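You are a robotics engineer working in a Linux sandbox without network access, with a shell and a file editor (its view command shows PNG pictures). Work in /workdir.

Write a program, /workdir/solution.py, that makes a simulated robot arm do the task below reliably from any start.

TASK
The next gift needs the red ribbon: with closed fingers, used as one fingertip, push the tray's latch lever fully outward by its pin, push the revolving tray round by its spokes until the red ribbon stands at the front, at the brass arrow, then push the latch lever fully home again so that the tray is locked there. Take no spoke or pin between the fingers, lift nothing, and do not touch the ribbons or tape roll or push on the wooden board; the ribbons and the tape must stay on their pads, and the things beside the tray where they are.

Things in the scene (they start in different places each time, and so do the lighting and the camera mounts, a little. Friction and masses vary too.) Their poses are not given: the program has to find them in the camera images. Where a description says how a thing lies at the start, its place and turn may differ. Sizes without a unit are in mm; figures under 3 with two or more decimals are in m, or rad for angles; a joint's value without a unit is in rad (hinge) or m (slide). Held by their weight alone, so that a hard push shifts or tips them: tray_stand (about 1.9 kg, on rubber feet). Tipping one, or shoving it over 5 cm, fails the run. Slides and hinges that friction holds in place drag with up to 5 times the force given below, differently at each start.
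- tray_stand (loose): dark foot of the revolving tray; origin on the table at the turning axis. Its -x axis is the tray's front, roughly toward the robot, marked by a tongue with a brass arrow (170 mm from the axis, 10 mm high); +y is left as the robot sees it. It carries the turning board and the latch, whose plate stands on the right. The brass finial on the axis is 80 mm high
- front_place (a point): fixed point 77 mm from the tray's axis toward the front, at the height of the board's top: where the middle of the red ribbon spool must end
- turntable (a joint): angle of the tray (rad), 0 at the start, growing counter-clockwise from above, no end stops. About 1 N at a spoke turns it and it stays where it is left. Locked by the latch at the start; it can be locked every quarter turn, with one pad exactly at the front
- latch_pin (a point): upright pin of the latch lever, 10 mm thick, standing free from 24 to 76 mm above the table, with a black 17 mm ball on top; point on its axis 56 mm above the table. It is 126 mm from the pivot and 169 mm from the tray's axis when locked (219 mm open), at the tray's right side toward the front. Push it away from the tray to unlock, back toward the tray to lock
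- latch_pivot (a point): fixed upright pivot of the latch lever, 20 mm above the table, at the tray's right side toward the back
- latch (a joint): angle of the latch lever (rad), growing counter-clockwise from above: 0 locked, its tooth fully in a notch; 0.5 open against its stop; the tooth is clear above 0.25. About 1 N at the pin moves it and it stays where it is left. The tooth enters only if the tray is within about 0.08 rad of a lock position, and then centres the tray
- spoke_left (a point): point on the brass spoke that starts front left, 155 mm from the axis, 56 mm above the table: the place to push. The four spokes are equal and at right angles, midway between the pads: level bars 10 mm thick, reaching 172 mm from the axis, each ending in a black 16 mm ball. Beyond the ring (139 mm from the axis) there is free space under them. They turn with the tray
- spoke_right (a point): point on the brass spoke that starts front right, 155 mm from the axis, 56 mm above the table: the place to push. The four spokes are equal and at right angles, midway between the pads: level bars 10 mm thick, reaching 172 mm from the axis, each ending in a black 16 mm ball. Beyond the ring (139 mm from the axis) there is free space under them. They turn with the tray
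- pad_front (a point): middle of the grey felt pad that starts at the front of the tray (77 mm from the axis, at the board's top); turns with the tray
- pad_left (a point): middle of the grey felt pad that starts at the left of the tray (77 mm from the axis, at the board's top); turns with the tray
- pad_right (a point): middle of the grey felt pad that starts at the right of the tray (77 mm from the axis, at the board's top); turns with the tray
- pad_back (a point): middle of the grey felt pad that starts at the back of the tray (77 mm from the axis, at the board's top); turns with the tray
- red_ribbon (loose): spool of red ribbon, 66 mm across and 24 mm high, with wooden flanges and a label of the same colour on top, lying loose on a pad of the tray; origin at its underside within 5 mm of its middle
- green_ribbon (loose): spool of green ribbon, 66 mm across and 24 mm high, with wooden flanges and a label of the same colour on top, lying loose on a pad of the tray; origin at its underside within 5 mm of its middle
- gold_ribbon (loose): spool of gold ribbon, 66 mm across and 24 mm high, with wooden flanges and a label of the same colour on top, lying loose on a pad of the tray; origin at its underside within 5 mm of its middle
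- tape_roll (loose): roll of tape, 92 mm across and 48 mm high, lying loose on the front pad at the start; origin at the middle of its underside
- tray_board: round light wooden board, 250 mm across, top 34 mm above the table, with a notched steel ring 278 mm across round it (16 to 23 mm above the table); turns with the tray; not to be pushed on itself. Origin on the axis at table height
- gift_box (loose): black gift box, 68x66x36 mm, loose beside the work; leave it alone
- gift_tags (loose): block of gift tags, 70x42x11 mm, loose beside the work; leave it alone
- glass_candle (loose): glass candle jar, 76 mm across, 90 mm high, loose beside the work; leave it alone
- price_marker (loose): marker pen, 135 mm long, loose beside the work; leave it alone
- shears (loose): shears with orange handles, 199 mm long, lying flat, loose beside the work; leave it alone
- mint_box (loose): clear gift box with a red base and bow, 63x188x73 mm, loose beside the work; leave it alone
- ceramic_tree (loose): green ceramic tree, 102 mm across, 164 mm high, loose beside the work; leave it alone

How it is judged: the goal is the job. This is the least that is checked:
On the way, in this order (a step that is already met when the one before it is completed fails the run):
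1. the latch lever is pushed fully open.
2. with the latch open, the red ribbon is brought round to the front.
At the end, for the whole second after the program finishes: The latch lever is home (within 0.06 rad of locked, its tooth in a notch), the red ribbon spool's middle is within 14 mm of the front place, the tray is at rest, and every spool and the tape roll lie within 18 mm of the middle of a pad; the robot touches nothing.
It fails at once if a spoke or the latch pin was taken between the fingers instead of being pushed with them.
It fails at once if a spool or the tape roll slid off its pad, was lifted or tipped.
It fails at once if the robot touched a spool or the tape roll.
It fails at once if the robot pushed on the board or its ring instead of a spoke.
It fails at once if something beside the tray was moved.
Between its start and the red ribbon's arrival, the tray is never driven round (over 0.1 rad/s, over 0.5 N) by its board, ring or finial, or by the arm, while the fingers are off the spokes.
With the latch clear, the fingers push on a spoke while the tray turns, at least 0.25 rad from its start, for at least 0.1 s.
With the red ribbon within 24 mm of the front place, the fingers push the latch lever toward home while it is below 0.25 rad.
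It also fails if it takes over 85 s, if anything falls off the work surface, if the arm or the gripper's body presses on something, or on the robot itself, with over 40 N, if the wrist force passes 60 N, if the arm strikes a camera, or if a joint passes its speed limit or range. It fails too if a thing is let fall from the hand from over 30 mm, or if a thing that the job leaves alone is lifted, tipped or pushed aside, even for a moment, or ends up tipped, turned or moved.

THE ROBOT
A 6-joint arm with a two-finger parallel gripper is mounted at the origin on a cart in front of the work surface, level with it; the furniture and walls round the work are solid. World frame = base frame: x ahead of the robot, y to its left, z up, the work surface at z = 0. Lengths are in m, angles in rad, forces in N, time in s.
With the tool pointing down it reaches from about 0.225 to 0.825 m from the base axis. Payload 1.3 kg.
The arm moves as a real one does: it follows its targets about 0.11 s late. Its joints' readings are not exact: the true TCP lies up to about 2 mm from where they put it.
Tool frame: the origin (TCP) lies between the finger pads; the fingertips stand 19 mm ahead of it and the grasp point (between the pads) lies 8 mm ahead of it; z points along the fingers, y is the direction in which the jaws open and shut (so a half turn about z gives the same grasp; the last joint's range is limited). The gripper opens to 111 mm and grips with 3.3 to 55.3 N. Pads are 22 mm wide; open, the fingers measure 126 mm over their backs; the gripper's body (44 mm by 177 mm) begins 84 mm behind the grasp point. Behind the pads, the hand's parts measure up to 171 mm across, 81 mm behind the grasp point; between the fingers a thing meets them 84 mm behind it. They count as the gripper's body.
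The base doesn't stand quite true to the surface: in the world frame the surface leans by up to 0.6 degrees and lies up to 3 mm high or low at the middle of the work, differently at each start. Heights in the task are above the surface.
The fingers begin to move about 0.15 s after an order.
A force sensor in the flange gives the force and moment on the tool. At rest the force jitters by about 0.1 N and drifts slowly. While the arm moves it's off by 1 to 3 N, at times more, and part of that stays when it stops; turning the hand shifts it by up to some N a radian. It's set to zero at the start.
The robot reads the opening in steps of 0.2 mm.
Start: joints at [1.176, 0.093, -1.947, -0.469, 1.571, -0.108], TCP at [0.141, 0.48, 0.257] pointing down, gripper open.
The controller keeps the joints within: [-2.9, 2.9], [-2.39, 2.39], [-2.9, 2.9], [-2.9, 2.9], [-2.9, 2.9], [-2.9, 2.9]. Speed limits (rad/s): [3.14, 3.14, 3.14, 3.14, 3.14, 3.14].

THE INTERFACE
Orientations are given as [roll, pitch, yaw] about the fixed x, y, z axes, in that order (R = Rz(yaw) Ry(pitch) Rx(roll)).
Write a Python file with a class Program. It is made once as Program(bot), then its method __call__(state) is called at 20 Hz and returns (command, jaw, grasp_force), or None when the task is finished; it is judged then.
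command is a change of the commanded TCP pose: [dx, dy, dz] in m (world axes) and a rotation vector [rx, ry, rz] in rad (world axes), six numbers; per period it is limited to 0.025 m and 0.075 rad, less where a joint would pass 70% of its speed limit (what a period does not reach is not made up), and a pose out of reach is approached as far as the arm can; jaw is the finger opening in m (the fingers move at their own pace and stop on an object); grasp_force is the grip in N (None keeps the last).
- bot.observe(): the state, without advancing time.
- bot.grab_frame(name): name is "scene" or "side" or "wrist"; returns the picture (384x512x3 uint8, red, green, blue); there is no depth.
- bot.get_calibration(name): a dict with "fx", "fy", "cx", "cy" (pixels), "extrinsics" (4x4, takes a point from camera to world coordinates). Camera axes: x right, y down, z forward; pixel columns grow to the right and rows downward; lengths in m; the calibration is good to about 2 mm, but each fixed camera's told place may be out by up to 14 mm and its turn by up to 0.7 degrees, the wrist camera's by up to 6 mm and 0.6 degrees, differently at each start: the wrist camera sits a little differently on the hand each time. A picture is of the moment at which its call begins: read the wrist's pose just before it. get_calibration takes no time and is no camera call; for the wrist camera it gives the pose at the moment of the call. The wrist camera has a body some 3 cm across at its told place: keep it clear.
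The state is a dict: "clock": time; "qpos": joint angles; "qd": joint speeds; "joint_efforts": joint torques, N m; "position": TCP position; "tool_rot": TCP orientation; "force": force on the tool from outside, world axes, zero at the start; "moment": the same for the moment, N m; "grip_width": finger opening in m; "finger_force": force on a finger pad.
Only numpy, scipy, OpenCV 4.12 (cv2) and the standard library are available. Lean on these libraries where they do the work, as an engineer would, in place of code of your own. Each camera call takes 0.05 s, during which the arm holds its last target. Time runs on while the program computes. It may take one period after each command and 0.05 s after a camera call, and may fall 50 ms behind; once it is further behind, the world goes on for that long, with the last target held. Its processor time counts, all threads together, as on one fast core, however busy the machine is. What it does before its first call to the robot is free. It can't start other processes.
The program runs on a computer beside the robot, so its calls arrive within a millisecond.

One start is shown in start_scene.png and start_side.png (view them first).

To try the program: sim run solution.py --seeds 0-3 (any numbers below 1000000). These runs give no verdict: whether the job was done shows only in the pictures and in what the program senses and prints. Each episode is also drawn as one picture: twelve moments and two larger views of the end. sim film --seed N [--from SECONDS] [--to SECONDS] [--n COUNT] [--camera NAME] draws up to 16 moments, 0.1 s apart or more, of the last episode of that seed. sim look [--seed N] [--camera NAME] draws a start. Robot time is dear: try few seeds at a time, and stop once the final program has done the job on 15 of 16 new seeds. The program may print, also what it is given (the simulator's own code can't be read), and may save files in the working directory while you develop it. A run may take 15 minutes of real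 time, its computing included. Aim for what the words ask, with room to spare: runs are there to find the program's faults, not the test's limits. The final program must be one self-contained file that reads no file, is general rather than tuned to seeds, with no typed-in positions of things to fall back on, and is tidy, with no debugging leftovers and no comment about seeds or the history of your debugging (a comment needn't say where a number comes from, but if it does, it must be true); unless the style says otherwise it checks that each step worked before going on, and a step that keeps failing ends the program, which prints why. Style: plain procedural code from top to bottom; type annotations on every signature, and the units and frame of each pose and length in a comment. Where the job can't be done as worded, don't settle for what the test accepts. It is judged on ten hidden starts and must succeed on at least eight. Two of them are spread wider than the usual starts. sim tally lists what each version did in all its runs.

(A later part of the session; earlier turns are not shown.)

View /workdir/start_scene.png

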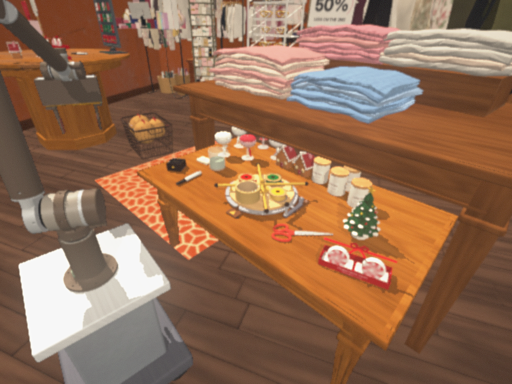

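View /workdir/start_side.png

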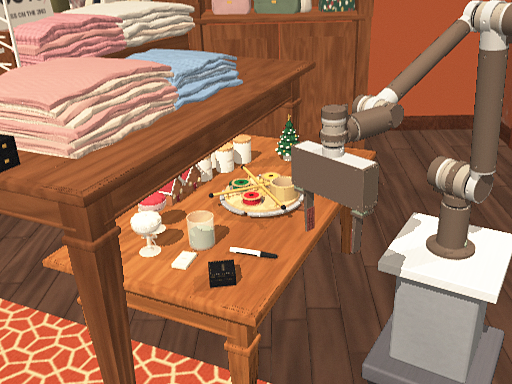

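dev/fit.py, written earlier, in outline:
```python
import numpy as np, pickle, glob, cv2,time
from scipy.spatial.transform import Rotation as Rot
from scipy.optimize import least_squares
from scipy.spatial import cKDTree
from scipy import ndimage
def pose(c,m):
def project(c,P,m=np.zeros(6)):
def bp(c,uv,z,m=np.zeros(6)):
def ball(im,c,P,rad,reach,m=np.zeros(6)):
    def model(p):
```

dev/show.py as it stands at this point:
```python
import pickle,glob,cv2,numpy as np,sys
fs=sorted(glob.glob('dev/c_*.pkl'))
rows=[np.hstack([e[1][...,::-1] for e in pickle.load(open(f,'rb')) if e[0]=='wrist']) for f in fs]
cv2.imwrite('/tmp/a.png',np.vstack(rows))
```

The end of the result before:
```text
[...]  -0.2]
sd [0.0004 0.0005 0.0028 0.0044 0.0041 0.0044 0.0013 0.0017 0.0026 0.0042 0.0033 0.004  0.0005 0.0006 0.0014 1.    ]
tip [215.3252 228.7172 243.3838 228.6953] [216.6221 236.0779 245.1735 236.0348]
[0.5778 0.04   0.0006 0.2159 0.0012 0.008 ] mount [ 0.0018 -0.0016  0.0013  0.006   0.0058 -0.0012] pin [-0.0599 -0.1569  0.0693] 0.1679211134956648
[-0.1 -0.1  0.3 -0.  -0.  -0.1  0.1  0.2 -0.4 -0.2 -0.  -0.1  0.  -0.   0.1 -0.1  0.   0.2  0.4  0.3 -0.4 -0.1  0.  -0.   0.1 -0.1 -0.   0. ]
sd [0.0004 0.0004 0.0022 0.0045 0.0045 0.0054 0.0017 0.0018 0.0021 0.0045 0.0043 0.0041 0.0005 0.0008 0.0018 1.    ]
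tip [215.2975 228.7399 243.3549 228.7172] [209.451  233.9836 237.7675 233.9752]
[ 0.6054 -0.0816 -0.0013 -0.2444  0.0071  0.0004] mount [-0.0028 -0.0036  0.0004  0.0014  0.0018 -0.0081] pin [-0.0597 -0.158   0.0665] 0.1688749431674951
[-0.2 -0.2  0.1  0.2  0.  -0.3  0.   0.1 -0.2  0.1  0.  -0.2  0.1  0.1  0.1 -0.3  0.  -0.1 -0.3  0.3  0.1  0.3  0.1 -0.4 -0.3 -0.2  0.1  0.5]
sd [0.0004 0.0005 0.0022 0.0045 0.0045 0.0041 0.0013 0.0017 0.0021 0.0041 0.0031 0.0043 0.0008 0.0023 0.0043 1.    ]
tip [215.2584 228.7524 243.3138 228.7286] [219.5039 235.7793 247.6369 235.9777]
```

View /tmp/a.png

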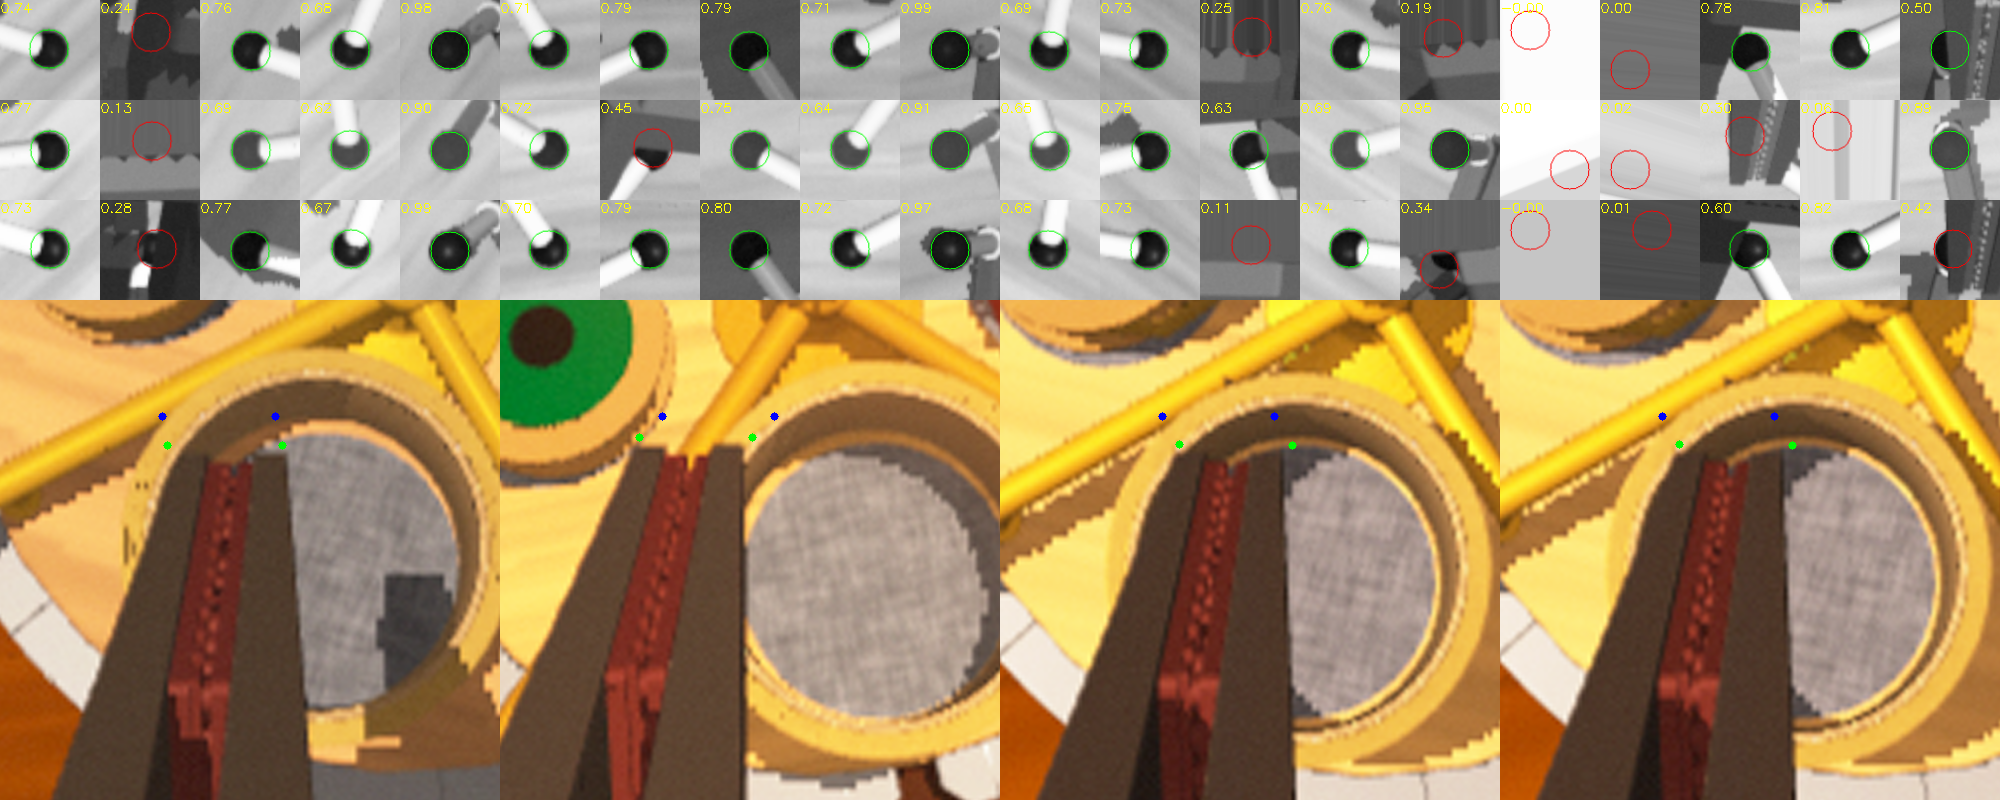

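```bash
cd /workdir; cat > dev/m.py <<'E'
import sys;sys.path.insert(0,'dev')
from fit import *
fs=sorted(glob.glob('dev/c_*.pkl'));T=[]
for f in fs:
    L=pickle.load(open(f,'rb'));p=pickle.load(open(f.replace('c_','fit_'),'rb'))
    W=[e for e in L if e[0]=='wrist']
    k=np.arange(-250,250)*.0005
    X,Y=np.meshgrid(-k,-k-.15,indexing='ij')
    P=Rot.from_rotvec([p[4],p[5],0]).apply(Rot.from_rotvec([0,0,p[3]]).apply(np.c_[X.ravel(),Y.ravel(),X.ravel()*0+.026]))+p[:3]
    top=cv2.remap(W[3][1],project(W[3][2],P,p[6:12]).reshape(500,500,2).astype(np.float32),None,cv2.INTER_CUBIC)[...,::-1].copy()
    cv2.drawMarker(top,(int(250+(.142-.15)/.0005),int(250-.065/.0005)),(0,255,0),0,14);T.append(top)
    # apron lower edge: darkest-to-brighter transition, fit as a 3D line
    print(f,[e[2]['extrinsics'][:3,3] for e in L[:2]])
cv2.imwrite('/tmp/a.png',np.vstack([np.hstack(T),cv2.resize(np.hstack([e[1][...,::-1] for e in L[-2:]]),(1500,562))]))
# apron edge from pixel pairs of the collage
pix={0:[((0,128),(200,0)),((1340-1024,0),(511,102))],1:[((0,517-384),(205,0)),((1335-1024,0),(511,490-384))],2:[((0,905-768),(215,0)),((1325-1024,0),(511,876-768))]}
for i,f in enumerate(fs):
    W=[e for e in pickle.load(open(f,'rb')) if e[0]=='wrist'];p=pickle.load(open(f.replace('c_','fit_'),'rb'))
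    for z in(.15,.2,.25): print(i,z,bp(W[0][2],np.array(pix[i][0],float),z,p[6:12])[:,:2].ravel(),bp(W[2][2],np.array(pix[i][1],float),z,p[6:12])[:,:2].ravel())
E
python3 dev/m.py; for s in $(seq 10 25); do sim look --seed $s --camera scene >/dev/null; done; python3 -c "
import cv2,numpy as np
ims=[cv2.imread(f'pics/look_{i}.png') for i in range(7,23)]
ims=[cv2.resize(i[120:300,160:410],None,fx=2,fy=2,interpolation=cv2.INTER_CUBIC) for i in ims]
cv2.imwrite('/tmp/b.png',np.vstack([np.hstack(ims[i:i+4]) for i in range(0,16,4)]))"
```

View /tmp/a.png

View /tmp/b.png

```text
dev/c_1799214430337.pkl [array([-0.0187, -0.7022,  0.5924]), array([-0.2248,  1.2963,  0.7707])]
dev/c_1799214430469.pkl [array([ 0.0057, -0.6778,  0.5934]), array([-0.2006,  1.3051,  0.7904])]
dev/c_1799214430895.pkl [array([-0.0271, -0.6968,  0.5877]), array([-0.2012,  1.2991,  0.7884])]
0 0.15 [0.7473 0.2349 0.7515 0.021 ] [ 0.7396  0.1447  0.7564 -0.0475]
0 0.2 [0.6986 0.2206 0.702  0.0492] [ 0.6906  0.1193  0.704  -0.0339]
0 0.25 [0.65   0.2063 0.6525 0.0774] [ 0.6415  0.094   0.6516 -0.0202]
1 0.15 [ 0.7394  0.1803  0.7445 -0.0406] [ 0.7369  0.1005  0.7539 -0.0983]
1 0.2 [ 0.6917  0.1662  0.6958 -0.0111] [ 0.6884  0.0738  0.702  -0.0849]
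1 0.25 [0.6439 0.1521 0.647  0.0184] [ 0.64    0.047   0.6501 -0.0715]
2 0.15 [ 0.7669  0.0871  0.7714 -0.144 ] [ 0.7539  0.0144  0.7781 -0.1918]
2 0.2 [ 0.7199  0.0715  0.7235 -0.1141] [ 0.7077 -0.0145  0.727  -0.1792]
2 0.25 [ 0.673   0.056   0.6757 -0.0843] [ 0.6614 -0.0433  0.6759 -0.1666]
```

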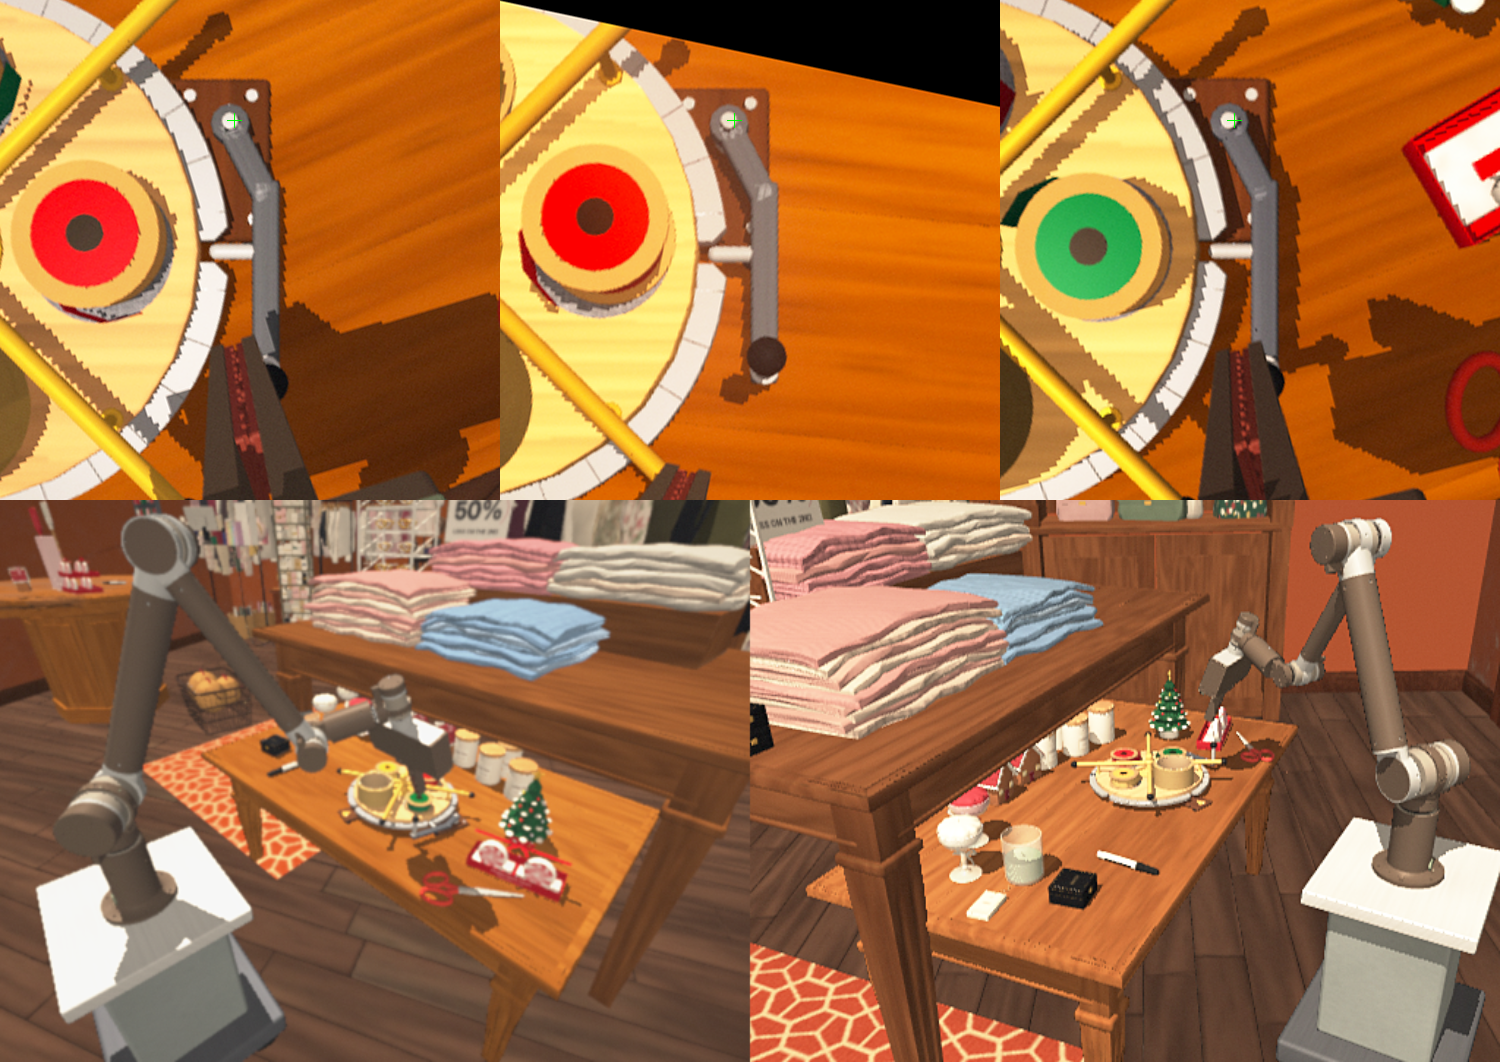

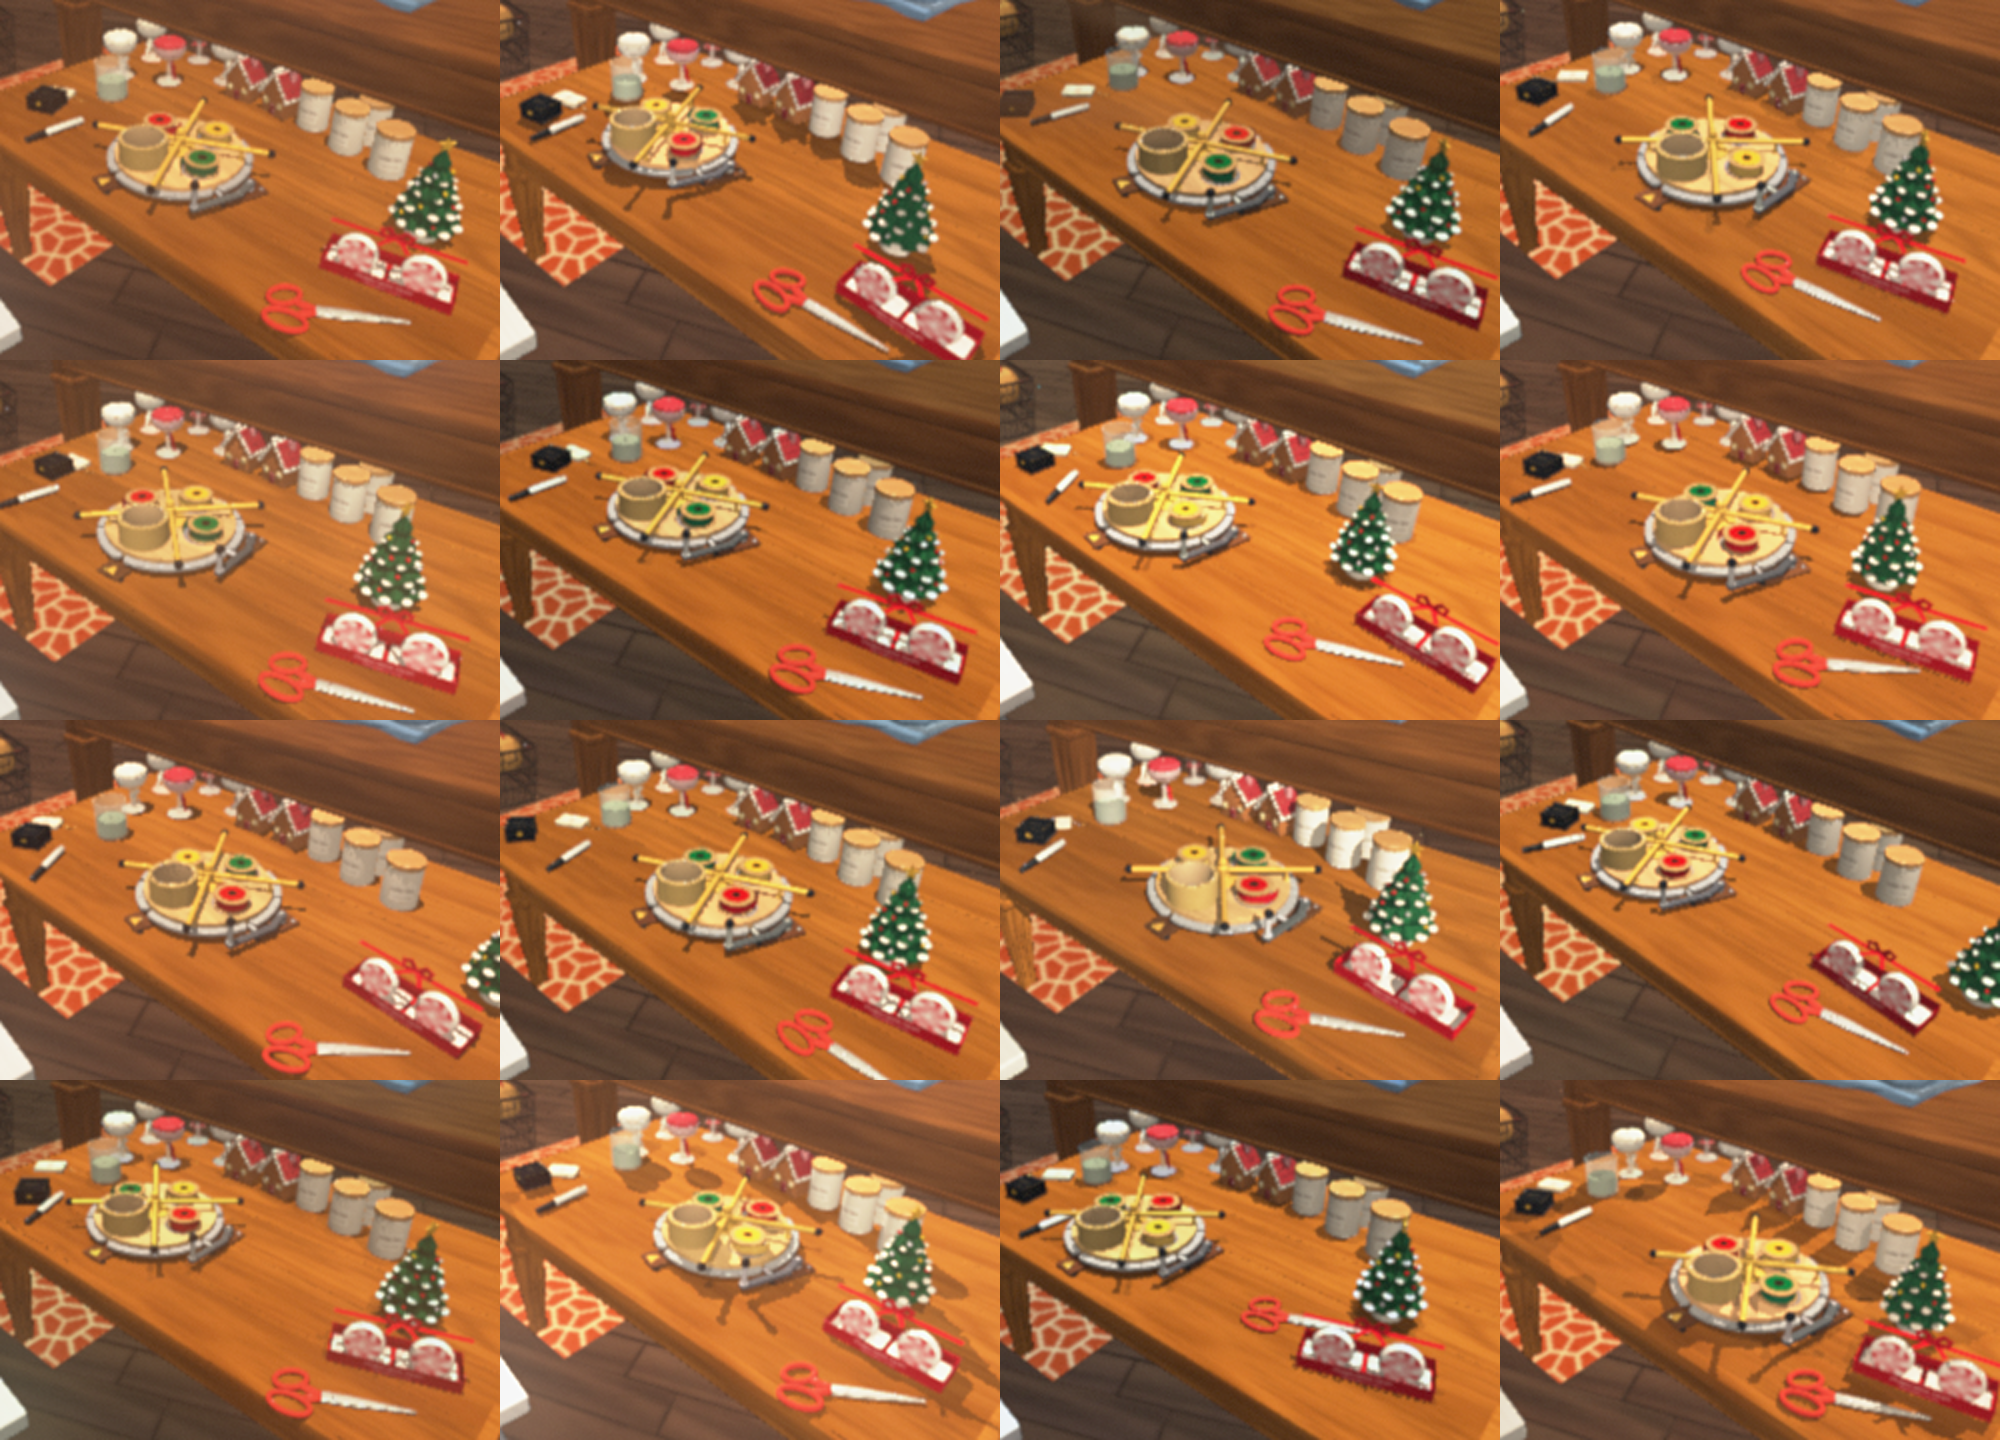

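```bash
cd /workdir; cat > dev/kin.py <<'E'
import numpy as np,pickle,glob
from scipy.spatial.transform import Rotation as Rot
from scipy.optimize import least_squares
np.set_printoptions(precision=3, suppress=True,linewidth=150)
S=[e[3] for f in glob.glob('dev/c_*.pkl') for e in pickle.load(open(f,'rb'))]
rz=lambda a:Rot.from_rotvec([0,0,a]);ry=lambda a:Rot.from_rotvec([0,a,0]);rx=lambda a:Rot.from_rotvec([a,0,0])
def fk(q,g,sg=1):
    h,L1,L2,L3,L4,d,a=g
    R1=rz(q[0]);p1=R1.apply([a,0,h]);R2=R1*ry(q[1]);p2=p1+R2.apply([0,0,L1]);R3=R2*ry(-q[2]);p3=p2+R3.apply([0,d,L2])
    R4=R3*ry(q[3]);p4=p3+R4.apply([0,0,L3]);R5=R4*rz(sg*(q[4]-np.pi/2));p5=p4+R5.apply([L4,0,0])
    return [p1,p2,p3,p4,p5],R5.apply([1,0,0])
best=None
for sg in(1,-1):
    o=least_squares(lambda g:np.ravel([fk(s['qpos'],g,sg)[0][-1]-s['position'] for s in S]),[.2,.5,.5,.15,.25,0,0])
    print(sg,o.x,abs(o.fun).max())
    if best is None or o.cost<best[0]: best=(o.cost,o.x,sg)
_,G,SG=best
def ik(p,z):
    o=least_squares(lambda q:np.r_[fk(q,G,SG)[0][-1]-p,fk(q,G,SG)[1]-z],[0,.3,-2.3,-1.4,1.57]);return o.x
for x in(.39,.42,.45):
  for lean in(.3,.4,.5):
    z=np.array([np.sin(lean),0,-np.cos(lean)]);q=ik(np.array([x,0,.06]),z);print(x,lean,q,*fk(q,G,SG)[0][1:4])
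s=S[3];print(s['qpos'],*fk(s['qpos'],G,SG)[0])
E
python3 dev/kin.py
```

```text
1 [0.206 0.411 0.337 0.158 0.205 0.054 0.   ] 5.321350027287508e-10
-1 [-0.279  0.472  0.132  0.054 -0.125  0.058  0.295] 0.06309516984028668
0.39 0.3 [-0.164  0.618 -2.715 -2.058  1.619] [ 0.235 -0.039  0.541] [0.18  0.025 0.21 ] [ 0.329 -0.     0.256]
0.39 0.4 [-0.174  0.771 -2.755 -2.35   1.638] [ 0.282 -0.05   0.501] [0.166 0.025 0.188] [ 0.31  -0.     0.249]
0.39 0.5 [-0.185  0.944 -2.778 -2.644  1.659] [ 0.327 -0.061  0.447] [0.155 0.026 0.165] [0.292 0.    0.24 ]
0.42 0.3 [-0.15   0.597 -2.624 -1.946  1.615] [ 0.228 -0.034  0.546] [0.21  0.023 0.209] [0.359 0.    0.256]
0.42 0.4 [-0.158  0.717 -2.663 -2.206  1.632] [ 0.267 -0.043  0.515] [0.196 0.023 0.188] [ 0.34  -0.     0.249]
0.42 0.5 [-0.168  0.856 -2.688 -2.467  1.651] [ 0.306 -0.052  0.475] [0.184 0.023 0.165] [ 0.322 -0.     0.24 ]
0.45 0.3 [-0.138  0.593 -2.534 -1.853  1.612] [ 0.227 -0.032  0.547] [0.24  0.021 0.209] [0.389 0.    0.256]
0.45 0.4 [-0.146  0.691 -2.573 -2.09   1.627] [ 0.259 -0.038  0.522] [0.226 0.021 0.188] [0.37  0.    0.249]
0.45 0.5 [-0.153  0.806 -2.599 -2.329  1.644] [ 0.293 -0.045  0.49 ] [0.214 0.021 0.165] [0.352 0.    0.24 ]
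[ 0.133  0.217 -2.42  -1.662  1.497  0.106] [0.    0.    0.206] [0.088 0.012 0.607] [0.242 0.087 0.312] [0.372 0.104 0.401] [0.488 0.104 0.232]
```

```bash
cd /workdir; cat > solution.py <<'E'
"""Unlatch the revolving tray, turn the red ribbon to the front and latch it again.

Units: metres, radians, newtons and seconds, unless a comment says otherwise.
Frames:
  world   the robot's base: x ahead, y left, z up.
  stand   origin on the table at the tray's axis, -x to the brass arrow, z up.
  tool    origin at the TCP, z along the fingers, y across the backs of the fingers.
  camera  x right, y down, z forward.
A bearing is an angle about the stand's z axis, counter-clockwise from its +x axis.
"""
from functools import partial
from typing import Any, Callable, Generator, NamedTuple, Optional

import cv2
import numpy as np
from scipy.optimize import least_squares
from scipy.spatial.transform import Rotation

# The tray's shape (m, stand frame; heights above the table).
RING_RADII = (0.124, 0.142)             # the steel that shows round the board
RING_HEIGHT = 0.022
LABEL_RADII = (0.009, 0.024)            # a spool's coloured label, round its hole
LABEL_HEIGHT = 0.059
PAD_RADIUS = 0.077
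SPOKE_LENGTH = 0.172                    # from the axis to the middle of the ball
SPOKE_HEIGHT = 0.056
SPOKE_RADIUS = 0.005
SPOKE_BALL_RADIUS = 0.008
PIN_BALL_RADIUS = 0.0085
PIVOT = np.array([0.065, -0.139, 0.0])
PIVOT_TO_BALL = np.array([-0.125, -0.019, 0.0675])  # with the latch home
LATCH_HOME, LATCH_OPEN = 0.0, 0.5       # lever angles (rad)
FRONT = np.pi                           # bearing of the brass arrow (rad)
QUARTER = np.pi / 2

# The closed fingers (m, tool frame).
TIP_AHEAD = 0.019                       # fingertip beyond the TCP, along z
FINGER_HALF_WIDTH = 0.011               # along x
FINGER_HALF_THICKNESS = 0.0095          # along y, where they touch
TOUCH_DEPTH = 0.021                     # from where they touch to the fingertip
GRIP = 20.0                             # N, keeps them shut

# The hand leans back and turns only so far, to keep clear of the higher table
# that overhangs the tray and of the tall things behind the latch (rad).
SPOKE_LEAN, SPOKE_MAX_YAW = 0.3, 0.6
LATCH_LEAN, LATCH_MAX_YAW = 0.55, 0.3
VIEW_LEAN = 0.5
SURVEY_YAWS = (-0.7, 0.0, 0.7)
CHECK_YAW = -0.5
VIEW_DISTANCE = 0.38                    # m, from the wrist camera to its aim point
VIEW_SHORT = 0.045                      # m, aim point short of the tray's axis

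# Motion.
PERIOD = 0.05                           # s
SETTLE_PERIODS = 6
PUSH_RADIUS = 0.152                     # m from the tray's axis, on a spoke
GAP = 0.009                             # m beside a spoke or pin, going down and up
LIFT = 0.08                             # m back along tool z, clear of the tray
TRAVEL_SPEED = 0.22                     # m/s, mean over a move
TURN_SPEED = 0.6                        # rad/s of the hand, mean over a move
NEAR_SPEED = 0.07                       # m/s, mean, going down beside a thing
TRAY_SPEED = 0.4                        # rad/s of the tray, mean
LEVER_SPEED = 0.25                      # rad/s of the lever, mean
CREEP_SPEED = 0.04                      # rad/s of the lever, onto its stop
CREEP_SPAN = 0.04                       # rad each side of where the stop should be
BUMP_FORCE = 8.0                        # N, ends a move that should touch nothing
JAM_FORCE = 14.0                        # N, ends a push
STOP_FORCE = 4.0                        # N above the lever's drag: it is at its stop

# What counts as seen, and as done.
MIN_RING_SCORE = 0.25
MIN_LABEL_SCORE = 0.45
MIN_BALL_SCORE = 0.4
MAX_BALL_ERROR = 2.0                    # pixels between a ball and the fitted tray
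LATCH_TOLERANCE = 0.03                  # rad
TURN_TOLERANCE = 0.03                   # rad
RIBBON_TOLERANCE = 0.014                # m from the front place
LATCH_TRIES = 3
TURN_STROKES = 4

Order = tuple[np.ndarray, float, float]  # TCP step (world), jaw (m), grip (N)
Steps = Generator[Order, None, Any]


class StepFailed(Exception):
    """A step of the job cannot be done; the message says why."""


class Pose(NamedTuple):
    position: np.ndarray                # m, world frame
    rotation: Rotation                  # own axes to world axes


class View(NamedTuple):
    image: np.ndarray                   # RGB
    camera: Pose                        # as told by the calibration
    focal: np.ndarray                   # fx, fy (pixels)
    centre: np.ndarray                  # cx, cy (pixels)


class Tray(NamedTuple):
    stand: Pose
    spokes: float                       # bearing of one of the four spokes (rad)
    latch: float                        # lever angle (rad)
    mount: np.ndarray                   # the wrist camera's error: shift (m) and
                                        # rotation vector (rad), camera frame


# ---------------------------------------------------------------- geometry

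def wrap(angle: float, period: float = 2 * np.pi) -> float:
    """The equivalent angle nearest to zero (rad)."""
    return (angle + period / 2) % period - period / 2


def to_world(frame: Pose, points: np.ndarray) -> np.ndarray:
    """Points (m, ... x 3) from the given frame to the world frame."""
    return points @ frame.rotation.as_matrix().T + frame.position


def to_frame(frame: Pose, points: np.ndarray) -> np.ndarray:
    """Points (m, ... x 3) from the world frame to the given frame."""
    return (points - frame.position) @ frame.rotation.as_matrix()


def heading(frame: Pose) -> float:
    """The frame's yaw in the world frame (rad)."""
    return frame.rotation.as_euler("xyz")[2]


def polar(bearing: np.ndarray | float, radius: float, height: float) -> np.ndarray:
    """Points (m, stand frame) at these bearings (rad), radius and height (m)."""
    return np.stack(np.broadcast_arrays(
        radius * np.cos(bearing), radius * np.sin(bearing), height), axis=-1)


def level_grid(middle: np.ndarray, reach: float, cell: float) -> np.ndarray:
    """A level square of points (m, world frame), `reach` m each way from `middle`."""
    ticks = np.arange(-round(reach / cell), round(reach / cell) + 1) * cell
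    x, y = np.meshgrid(ticks, ticks)
    return middle + np.stack([x, y, np.zeros_like(x)], axis=-1)


def pin_ball(stand: Pose, latch: float) -> np.ndarray:
    """The middle of the pin's ball (m, world frame) at this lever angle (rad)."""
    return to_world(stand, PIVOT + Rotation.from_euler("z", latch).apply(PIVOT_TO_BALL))


def balls(tray: Tray) -> np.ndarray:
    """The four spokes' balls and then the pin's ball (m, world frame)."""
    ends = polar(tray.spokes + QUARTER * np.arange(4), SPOKE_LENGTH, SPOKE_HEIGHT)
    return np.vstack([to_world(tray.stand, ends), pin_ball(tray.stand, tray.latch)])


# ------------------------------------------------------------------ vision

def take_view(bot: Any, name: str) -> View:
    """A picture with its calibration."""
    told = bot.get_calibration(name)
    matrix = np.asarray(told["extrinsics"])
    camera = Pose(matrix[:3, 3], Rotation.from_matrix(matrix[:3, :3]))
    return View(bot.grab_frame(name), camera,
                np.array([told["fx"], told["fy"]]), np.array([told["cx"], told["cy"]]))


def remounted(view: View, mount: np.ndarray) -> View:
    """The view with its camera moved by the mount's error (m and rad, camera frame)."""
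    return view._replace(camera=Pose(to_world(view.camera, mount[:3]),
                                     view.camera.rotation * Rotation.from_rotvec(mount[3:])))


def project(view: View, points: np.ndarray) -> np.ndarray:
    """The pixels (column, row) of points (m, world frame)."""
    local = to_frame(view.camera, points)
    return view.focal * local[..., :2] / np.maximum(local[..., 2:], 1e-3) + view.centre


def sample(view: View, layer: np.ndarray, points: np.ndarray) -> np.ndarray:
    """A picture-sized layer's values at a 2-D array of points (m, world frame)."""
    return cv2.remap(layer.astype(np.float32), project(view, points).astype(np.float32),
                     None, cv2.INTER_LINEAR, borderMode=cv2.BORDER_REPLICATE)


def ring_scores(top: np.ndarray, radii: tuple[float, float], cell: float) -> np.ndarray:
    """How well a ring of these radii (m) fits at each cell (`cell` m) of a top view."""
    inner, outer = radii
    margin = (outer - inner) * 0.6
    distance = np.linalg.norm(level_grid(np.zeros(3), outer + 2 * margin, cell), axis=-1)
    ring = (distance > inner) & (distance < outer)
    beside = np.abs(np.maximum(inner - distance, distance - outer) - margin) < margin * 0.7
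    return cv2.filter2D(top, -1, ring / ring.sum() - beside / beside.sum(),
                        borderType=cv2.BORDER_CONSTANT)


def steel_scores(view: View, grid: np.ndarray, cell: float) -> np.ndarray:
    """How well the tray's grey ring fits round each point of a grid (m, world frame)."""
    saturation = cv2.cvtColor(view.image, cv2.COLOR_RGB2HSV)[..., 1] / 255
    grey = np.clip((0.45 - saturation) / 0.3, 0, 1)
    return ring_scores(sample(view, grey, grid), RING_RADII, cell)


def find_axis(views: list[View]) -> np.ndarray:
    """The tray's axis, roughly (m, world frame, at the ring), anywhere in reach."""
    cell = 0.004                                                    # m
    grid = level_grid(np.array([0.5, 0.0, RING_HEIGHT]), 0.6, cell)
    scores = [steel_scores(view, grid, cell) for view in views]
    # The fixed cameras disagree by some centimetres, so their peaks vote loosely.
    slack = np.ones((17, 17), np.uint8)
    votes = np.mean([cv2.dilate(score, slack) for score in scores], axis=0)
    if votes.max() < MIN_RING_SCORE:
        raise StepFailed("the tray's ring is not to be seen")
    near = np.linalg.norm(grid - grid.reshape(-1, 3)[votes.argmax()], axis=-1) < 0.06
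    return np.mean([grid[near][score[near].argmax()] for score in scores], axis=0)


def find_red_label(view: View, stand: Pose) -> np.ndarray:
    """The middle of the red spool's label (m, stand frame)."""
    cell = 0.001                                                    # m
    grid = level_grid(to_world(stand, np.array([0, 0, LABEL_HEIGHT])), 0.125, cell)
    red, green, blue = np.moveaxis(view.image.astype(np.float32), -1, 0)
    is_red = (red > 70) & (green < 0.55 * red) & (green - blue < 0.2 * red)
    scores = ring_scores(sample(view, is_red, grid), LABEL_RADII, cell)
    if scores.max() < MIN_LABEL_SCORE:
        raise StepFailed("the red ribbon is not to be seen on the tray")
    return to_frame(stand, grid.reshape(-1, 3)[scores.argmax()])


def ball_scores(view: View, points: np.ndarray, radius: float) -> np.ndarray:
    """How well a dark ball of this radius (m) fits at each point (m, world frame)."""
    brightness = np.log(view.image[..., 0].astype(np.float32) + 25)
    middles = points.reshape(-1, 1, 3)
    sight = middles - view.camera.position
    across = np.cross(sight, view.camera.rotation.apply([0, 1, 0]))
    across /= np.linalg.norm(across, axis=-1, keepdims=True)
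    down = np.cross(sight / np.linalg.norm(sight, axis=-1, keepdims=True), across)
    around = np.linspace(0, 2 * np.pi, 24, endpoint=False)[:, None]
    outline = radius * (np.cos(around) * across + np.sin(around) * down)
    core, inside, outside = (sample(view, brightness, middles + outline * share)
                             for share in (0.5, 0.85, 1.15))
    contrast = np.tanh((outside - np.maximum(core, inside)) / 0.5)
    return contrast.mean(axis=1).reshape(points.shape[:-1])


def find_ball(view: View, guess: np.ndarray, radius: float,
              reach: float) -> Optional[np.ndarray]:
    """The pixel of a ball (`radius` m) within `reach` m of a guess (m, world frame)."""
    for span, cell in ((reach, 0.001), (0.0012, 0.0002)):
        grid = level_grid(guess, span, cell)
        scores = ball_scores(view, grid, radius)
        guess = grid.reshape(-1, 3)[scores.argmax()]
    return project(view, guess) if scores.max() > MIN_BALL_SCORE else None


def find_spokes(view: View, stand: Pose) -> float:
    """The rough bearing (rad) of the spoke in the stand's back left quarter."""
    bearings = np.linspace(0, 2 * np.pi, 720, endpoint=False)
    circles = [polar(bearings, SPOKE_LENGTH + off, SPOKE_HEIGHT)
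               for off in np.linspace(-0.009, 0.009, 13)]
    scores = ball_scores(view, to_world(stand, np.array(circles)), SPOKE_BALL_RADIUS)
    along = cv2.dilate(scores.max(axis=0)[None], np.ones((1, 9), np.uint8))
    return bearings[(along.reshape(4, -1) ** 2).sum(axis=0).argmax()]


def find_latch(view: View, stand: Pose) -> float:
    """The lever's rough angle (rad)."""
    angles = np.linspace(LATCH_HOME - 0.04, LATCH_OPEN + 0.04, 59)
    spots = np.array([level_grid(pin_ball(stand, angle), 0.003, 0.001) for angle in angles])
    return angles[ball_scores(view, spots, PIN_BALL_RADIUS).max(axis=(1, 2)).argmax()]


def adjusted(tray: Tray, change: np.ndarray) -> Tray:
    """The tray changed by: shift (3, m, world frame), turn (3, rad, world axes),
    spokes (rad), latch (rad) and camera mount (6, m and rad, camera frame)."""
    stand = Pose(tray.stand.position + change[:3],
                 Rotation.from_rotvec(change[3:6]) * tray.stand.rotation)
    return Tray(stand, tray.spokes + change[6], tray.latch + change[7], tray.mount + change[8:])


def fit_tray(views: list[View], guess: Tray, doubt: np.ndarray, reach: float) -> Tray:
    """Fit the tray to its five black balls in wrist views.

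    `doubt` is the standard deviation of each entry of the change to the guess (see
    `adjusted`); the balls are first sought within `reach` m of the guess.
    """
    radii = [SPOKE_BALL_RADIUS] * 4 + [PIN_BALL_RADIUS]

    def misses(scaled: np.ndarray) -> np.ndarray:
        """Pixels from the model's balls to the seen ones, one row for each sighting."""
        model = adjusted(guess, scaled * doubt)
        pixels = [project(remounted(view, model.mount), balls(model)) for view in views]
        return np.array([pixels[i][ball] - pixel for i, ball, pixel in seen])

    scaled = np.zeros(len(doubt))
    for span in (reach, 0.004):
        tray = adjusted(guess, scaled * doubt)
        sought = [(i, ball, find_ball(remounted(view, tray.mount), place, radii[ball], span))
                  for i, view in enumerate(views) for ball, place in enumerate(balls(tray))]
        seen = [sighting for sighting in sought if sighting[2] is not None]
        if not seen:
            raise StepFailed("none of the tray's black balls is to be seen")
        scaled = least_squares(lambda x: np.r_[misses(x).ravel() / 0.5, x], scaled,
                               loss="soft_l1", max_nfev=30).x
    errors = np.linalg.norm(misses(scaled), axis=1)
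    fitting = [ball for (_, ball, _), error in zip(seen, errors) if error < MAX_BALL_ERROR]
    if len(fitting) < 3 * len(views) or 4 not in fitting:
        raise StepFailed("too few of the spokes and the latch pin are to be seen")
    return adjusted(guess, scaled * doubt)


def first_guess(view: View, axis: np.ndarray) -> Tray:
    """The locked tray from one wrist view, given its rough axis (m, world frame)."""
    cell = 0.002                                                    # m
    grid = level_grid(axis, 0.22, cell)
    middle = grid.reshape(-1, 3)[steel_scores(view, grid, cell).argmax()]
    origin = np.array([middle[0], middle[1], 0.0])
    # Locked, the spokes stand diagonal to the stand, whose front faces the robot.
    yaw = find_spokes(view, Pose(origin, Rotation.identity())) - QUARTER / 2
    return Tray(Pose(origin, Rotation.from_euler("z", yaw)), QUARTER / 2, LATCH_HOME, np.zeros(6))


# ------------------------------------------------------------------ motion

def hand_pose(bot: Any) -> Pose:
    """The TCP's measured pose (world frame)."""
    state = bot.observe()
    return Pose(np.array(state["position"]), Rotation.from_euler("xyz", state["tool_rot"]))


def hand_rotation(yaw: float, lean: float) -> Rotation:
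    """Fingers down, their tips tilted forward by `lean`, all turned by `yaw` (rad, world)."""
    return Rotation.from_euler("xyz", [np.pi, -lean, yaw])


def step(start: Pose, end: Pose) -> Order:
    """The order that takes the TCP from one pose to the next, fingers shut."""
    turn = (end.rotation * start.rotation.inv()).as_rotvec()
    return np.r_[end.position - start.position, turn], 0.0, GRIP


def eased(duration: float) -> np.ndarray:
    """Shares from 0 to 1, one for each period of a smooth move of `duration` s."""
    t = np.linspace(0, 1, int(max(duration, 0.5) / PERIOD) + 1)
    return t ** 3 * (10 - 15 * t + 6 * t ** 2)


def hold() -> Steps:
    """Wait for the arm to catch up with its target."""
    for _ in range(SETTLE_PERIODS):
        yield np.zeros(6), 0.0, GRIP


def follow(bot: Any, path: list[Pose], limit: float) -> Steps:
    """Step along a path (world frame) until the force has changed by `limit` N.

    Returns the index of the pose reached.
    """
    at_rest = np.array(bot.observe()["force"])
    for index in range(1, len(path)):
        yield step(path[index - 1], path[index])
        if np.linalg.norm(bot.observe()["force"] - at_rest) > limit:
            break
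    yield from hold()
    return index


def move(bot: Any, goal: Pose, speed: float, limit: float = np.inf) -> Steps:
    """Go straight to a pose (world frame) at `speed` m/s, unless `limit` N stops it.

    Returns whether it got there.
    """
    start = hand_pose(bot)
    change = step(start, goal)[0]
    shift, turn = change[:3], change[3:]
    duration = max(np.linalg.norm(shift) / speed, np.linalg.norm(turn) / TURN_SPEED)
    path = [Pose(start.position + share * shift,
                 Rotation.from_rotvec(share * turn) * start.rotation)
            for share in eased(duration)]
    return (yield from follow(bot, path, limit)) == len(path) - 1


def travel(bot: Any, goal: Pose) -> Steps:
    """Go through free space to a pose (world frame) and check the arrival."""
    for _ in range(2):
        yield from move(bot, goal, TRAVEL_SPEED)
        if np.linalg.norm(hand_pose(bot).position - goal.position) < 0.008:
            return
    raise StepFailed(f"the hand cannot reach {np.round(goal.position, 3)}")


def lifted(pose: Pose) -> Pose:
    """The pose (world frame) drawn back along the fingers, clear above the tray."""
    return Pose(to_world(pose, np.array([0, 0, -LIFT])), pose.rotation)


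def look(bot: Any, axis: np.ndarray, yaw: float) -> Steps:
    """Return a wrist view of the tray round `axis` (m, world frame), at `yaw` (rad)."""
    hand = hand_pose(bot)
    camera = np.asarray(bot.get_calibration("wrist")["extrinsics"])
    aim_in_tool = to_frame(hand, camera[:3, 3] + VIEW_DISTANCE * camera[:3, 2])
    aim = np.array([axis[0], axis[1], 0]) + polar(yaw, -VIEW_SHORT, SPOKE_HEIGHT)
    rotation = hand_rotation(yaw, VIEW_LEAN)
    yield from travel(bot, Pose(aim - rotation.apply(aim_in_tool), rotation))
    yield from hold()
    return take_view(bot, "wrist")


# ----------------------------------------------------------------- pushing

def touching(point: np.ndarray, rotation: Rotation) -> Pose:
    """The TCP pose that puts the fingers' middle, where they touch, at a point (m, world)."""
    return Pose(point + rotation.apply([0, 0, TOUCH_DEPTH - TIP_AHEAD]), rotation)


def beside_pin(stand: Pose, sense: float, latch: float, gap: float) -> Pose:
    """The TCP pose (world frame) with a finger's back `gap` m from the pin's ball.

    `latch` is the lever angle (rad); `sense` is 1 to push it open, -1 to push it home.
    """
    half_open = to_world(stand, PIVOT) - pin_ball(stand, LATCH_OPEN / 2)
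    yaw = np.clip(np.arctan2(half_open[1], half_open[0]), -LATCH_MAX_YAW, LATCH_MAX_YAW)
    rotation = hand_rotation(yaw, LATCH_LEAN)
    clearance = PIN_BALL_RADIUS + FINGER_HALF_THICKNESS + gap
    return touching(pin_ball(stand, latch) - rotation.apply([0, sense * clearance, 0]), rotation)


def beside_spoke(stand: Pose, sense: float, bearing: float, gap: float) -> Pose:
    """The TCP pose (world frame) with the fingers `gap` m from a spoke.

    `bearing` is the spoke's (rad); `sense` is 1 to push it counter-clockwise, else -1.
    """
    yaw = np.clip(wrap(heading(stand) + bearing - FRONT), -SPOKE_MAX_YAW, SPOKE_MAX_YAW)
    rotation = hand_rotation(yaw, SPOKE_LEAN)
    along = stand.rotation.apply(polar(bearing, 1.0, 0.0))
    ahead = stand.rotation.apply(polar(bearing + sense * QUARTER, 1.0, 0.0))
    # The fingers are a bar of oblong section; it meets the spoke along this normal.
    normal = np.cross(along, rotation.apply([0, 0, 1]))
    normal /= np.linalg.norm(normal)
    extent = np.abs(rotation.inv().apply(normal)[:2]) @ [FINGER_HALF_WIDTH, FINGER_HALF_THICKNESS]
    clearance = (SPOKE_RADIUS + extent) / abs(normal @ ahead) + gap
    spot = to_world(stand, polar(bearing, PUSH_RADIUS, SPOKE_HEIGHT))
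    return touching(spot - clearance * ahead, rotation)


def push(bot: Any, beside: Callable[[float, float], Pose], start: float, end: float,
         speed: float) -> Steps:
    """Go down beside a thing and push it from angle `start` to `end` (rad) at `speed` rad/s.

    `beside(angle, gap)` gives the TCP pose. Returns the angle reached.
    """
    ready = beside(start, GAP)
    yield from travel(bot, lifted(ready))
    if not (yield from move(bot, ready, NEAR_SPEED, BUMP_FORCE)):
        yield from move(bot, lifted(ready), NEAR_SPEED)
        raise StepFailed("the fingers met something on their way down")
    yield from move(bot, beside(start, 0.0), NEAR_SPEED / 5)
    angles = start + (end - start) * eased(abs(end - start) / speed)
    return angles[(yield from follow(bot, [beside(angle, 0.0) for angle in angles], JAM_FORCE))]


def withdraw(bot: Any, clear: Pose) -> Steps:
    """Back off to a pose (world frame) beside the thing just pushed, then rise."""
    yield from move(bot, clear, NEAR_SPEED)
    yield from move(bot, lifted(clear), TRAVEL_SPEED / 2)


def push_latch(bot: Any, tray: Tray, goal: float) -> Steps:
    """Push the lever to its stop at angle `goal` (rad), feeling for the stop."""
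    sense = 1.0 if goal == LATCH_OPEN else -1.0
    beside = partial(beside_pin, tray.stand, sense)
    short = goal - sense * min(CREEP_SPAN, abs(goal - tray.latch))
    angle = yield from push(bot, beside, tray.latch, short, LEVER_SPEED)
    if np.isclose(angle, short):
        angles = np.arange(short, goal + sense * CREEP_SPAN, sense * CREEP_SPEED * PERIOD)
        angle = angles[(yield from follow(bot, [beside(a, 0.0) for a in angles], STOP_FORCE))]
    yield from withdraw(bot, beside(angle, GAP))


def push_spoke(bot: Any, tray: Tray, turn: float) -> Steps:
    """Turn the tray by `turn` (rad) with the spoke that keeps nearest to the front."""
    start = FRONT - turn / 2 + wrap(tray.spokes + turn / 2 - FRONT, QUARTER)
    beside = partial(beside_spoke, tray.stand, np.sign(turn))
    bearing = yield from push(bot, beside, start, start + turn, TRAY_SPEED)
    yield from withdraw(bot, beside(bearing, GAP))


# ----------------------------------------------------------------- the job

def survey(bot: Any) -> Steps:
    """Find the tray and the red label (m, stand frame); return both.

    Views from three sides also give the error of the wrist camera's mount.
    """
    axis = find_axis([take_view(bot, "scene"), take_view(bot, "side")])
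    views = []
    for yaw in SURVEY_YAWS:
        views.append((yield from look(bot, axis, yaw)))
    doubt = np.array([0.01, 0.01, 0.003, 0.006, 0.006, 0.1, 0.004, 0.004,
                      0.003, 0.003, 0.003, 0.006, 0.006, 0.006])
    tray = fit_tray(views, first_guess(views[1], axis), doubt, 0.015)
    return tray, find_red_label(remounted(views[0], tray.mount), tray.stand)


def inspect(bot: Any, tray: Tray) -> Steps:
    """Look again; return the tray and the red label (m, stand frame) as they are now."""
    view = yield from look(bot, tray.stand.position, CHECK_YAW)
    true_view = remounted(view, tray.mount)
    guess = tray._replace(spokes=find_spokes(true_view, tray.stand),
                          latch=find_latch(true_view, tray.stand))
    doubt = np.array([0.002, 0.002, 0.0005, 0.001, 0.001, 0.002, 0.1, 0.1] + [0.0] * 6)
    tray = fit_tray([view], guess, doubt, 0.01)
    return tray, find_red_label(true_view, tray.stand)


def turn_to_front(tray: Tray, label: np.ndarray) -> float:
    """The turn (rad) that brings the pad under the label (m, stand frame) to the front."""
    bearing = np.arctan2(label[1], label[0])
    pad = bearing + wrap(tray.spokes + QUARTER / 2 - bearing, QUARTER)
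    return wrap(FRONT - pad)


def set_latch(bot: Any, tray: Tray, goal: float) -> Steps:
    """Push the lever until it is seen at `goal` (rad); return what `inspect` saw."""
    for _ in range(LATCH_TRIES):
        yield from push_latch(bot, tray, goal)
        tray, label = yield from inspect(bot, tray)
        print(f"latch pushed to {tray.latch:.3f} rad")
        if abs(tray.latch - goal) < LATCH_TOLERANCE:
            return tray, label
    raise StepFailed(f"the latch stays at {tray.latch:.2f} rad and will not go to {goal} rad")


def bring_to_front(bot: Any, tray: Tray, label: np.ndarray) -> Steps:
    """Turn the tray until the red label (m, stand frame) is seen in front; return the tray."""
    turn = turn_to_front(tray, label)
    for _ in range(TURN_STROKES):
        # A half turn takes two strokes, so that the hand stays at the tray's front.
        yield from push_spoke(bot, tray, turn / 2 if abs(turn) > 1.15 * QUARTER else turn)
        tray, label = yield from inspect(bot, tray)
        turn = turn_to_front(tray, label)
        print(f"tray turned, {turn:.3f} rad to go")
        if abs(turn) < TURN_TOLERANCE:
            return tray
    raise StepFailed(f"the red ribbon stays {turn:.2f} rad from the front")


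def do_job(bot: Any) -> Steps:
    """The whole job, one order for each period."""
    tray, label = yield from survey(bot)
    print(f"tray at {np.round(tray.stand.position, 3)} m, yaw {heading(tray.stand):.2f} rad; "
          f"the red ribbon is {turn_to_front(tray, label):.2f} rad from the front")
    tray, label = yield from set_latch(bot, tray, LATCH_OPEN)
    tray = yield from bring_to_front(bot, tray, label)
    tray, label = yield from set_latch(bot, tray, LATCH_HOME)
    miss = np.linalg.norm(label - polar(FRONT, PAD_RADIUS, LABEL_HEIGHT))
    if miss > RIBBON_TOLERANCE:
        raise StepFailed(f"the tray is locked with the red ribbon {miss * 1000:.0f} mm out")
    print(f"done: the tray is locked, the red ribbon {miss * 1000:.1f} mm from the front place")


class Program:
    def __init__(self, bot: Any) -> None:
        self.orders = do_job(bot)

    def __call__(self, state: dict) -> Optional[Order]:
        try:
            return next(self.orders, None)
        except StepFailed as failure:
            print(f"stopped: {failure}")
            return None
E
cat > dev/tail.py <<'E'


import pickle, time
_P=Program; LOG={'steps':[],'views':[],'marks':[],'fits':[]}
_tv=take_view
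def take_view(bot,name):
    v=_tv(bot,name);LOG['views'].append((name,bot.observe()['clock'],v.image,v.camera.position,v.camera.rotation.as_matrix(),v.focal,v.centre));return v
_fo=follow
def follow(bot,path,limit):
    t=bot.observe()['clock'];i=yield from _fo(bot,path,limit)
    LOG['marks'].append((t,bot.observe()['clock'],limit,i,len(path)-1,path[i].position,np.array(bot.observe()['position'])));return i
_ft=fit_tray
def fit_tray(*a):
    t=_ft(*a);LOG['fits'].append((t.stand.position,heading(t.stand),t.spokes,t.latch,t.mount));return t
class Program(_P):
    def __call__(self,state):
        o=_P.__call__(self,state);LOG['steps'].append((state,o))
        if o is None:
            n='dev/log_%d.pkl'%int(time.time()*1000);pickle.dump(LOG,open(n,'wb'));print(n)
        return o
E
cat > dev/off.py <<'E'
import sys;sys.path.insert(0,'.')
from solution import *
import pickle,glob,time
def V(e):
    c=e[2];E=c['extrinsics'];return View(e[1],Pose(E[:3,3],Rotation.from_matrix(E[:3,:3])),np.array([c['fx'],c['fy']]),np.array([c['cx'],c['cy']]))
for f in sorted(glob.glob('dev/c_*.pkl')):
    L=[V(e) for e in pickle.load(open(f,'rb'))];t=time.time()
    ax=find_axis(L[:2]);t1=time.time();g=first_guess(L[3],ax)
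    doubt = np.array([0.01, 0.01, 0.003, 0.006, 0.006, 0.1, 0.004, 0.004,0.003, 0.003, 0.003, 0.006, 0.006, 0.006])
    T=fit_tray(L[2:5],g,doubt,.015);lab=find_red_label(remounted(L[2],T.mount),T.stand)
    print(ax,g.stand.position,heading(g.stand),T.stand.position,heading(T.stand),T[1:],lab,turn_to_front(T,lab),t1-t,time.time()-t1)
E
python3 dev/off.py
```

```text
[0.58  0.088 0.022] [0.578 0.072 0.   ] -0.30543261909900765 [0.58211387 0.06982785 0.00192081] -0.2838493708642364 (np.float64(0.7839314257513305), np.float64(-0.0024308900008508834), array([-0.00156568, -0.00275401,  0.00363762,  0.0032643 ,  0.00357441,
       -0.00177397])) [ 0.00536413 -0.07551851  0.05942493] -1.5693295891487784 0.03837180137634277 0.21733331680297852
[0.578 0.038 0.022] [0.572 0.046 0.   ] 0.20071286397934796 [0.57750848 0.04017621 0.00086904] 0.21621466749641322 (np.float64(0.7843596922160506), np.float64(-0.002390421208460914), array([ 0.0021835 , -0.00182974,  0.00130616,  0.00515366,  0.0049898 ,
       -0.00087823])) [ 0.00356262 -0.08166532  0.05928867] -1.5697578556134983 0.02422642707824707 0.24625062942504883
[ 0.606 -0.066  0.022] [ 0.604 -0.082  0.   ] -0.270526034059121 [ 0.60552414 -0.08139096 -0.00090137] -0.25200027460858254 (np.float64(0.7850999074780446), np.float64(-0.0026916757091987715), array([-1.53012414e-03, -3.59936809e-03, -1.16605637e-04,  2.10558660e-03,
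       -1.16517381e-03, -8.79835659e-05])) [0.07830762 0.00467569 0.05923333] -3.1412943976703893 0.021486759185791016 0.21771836280822754
```

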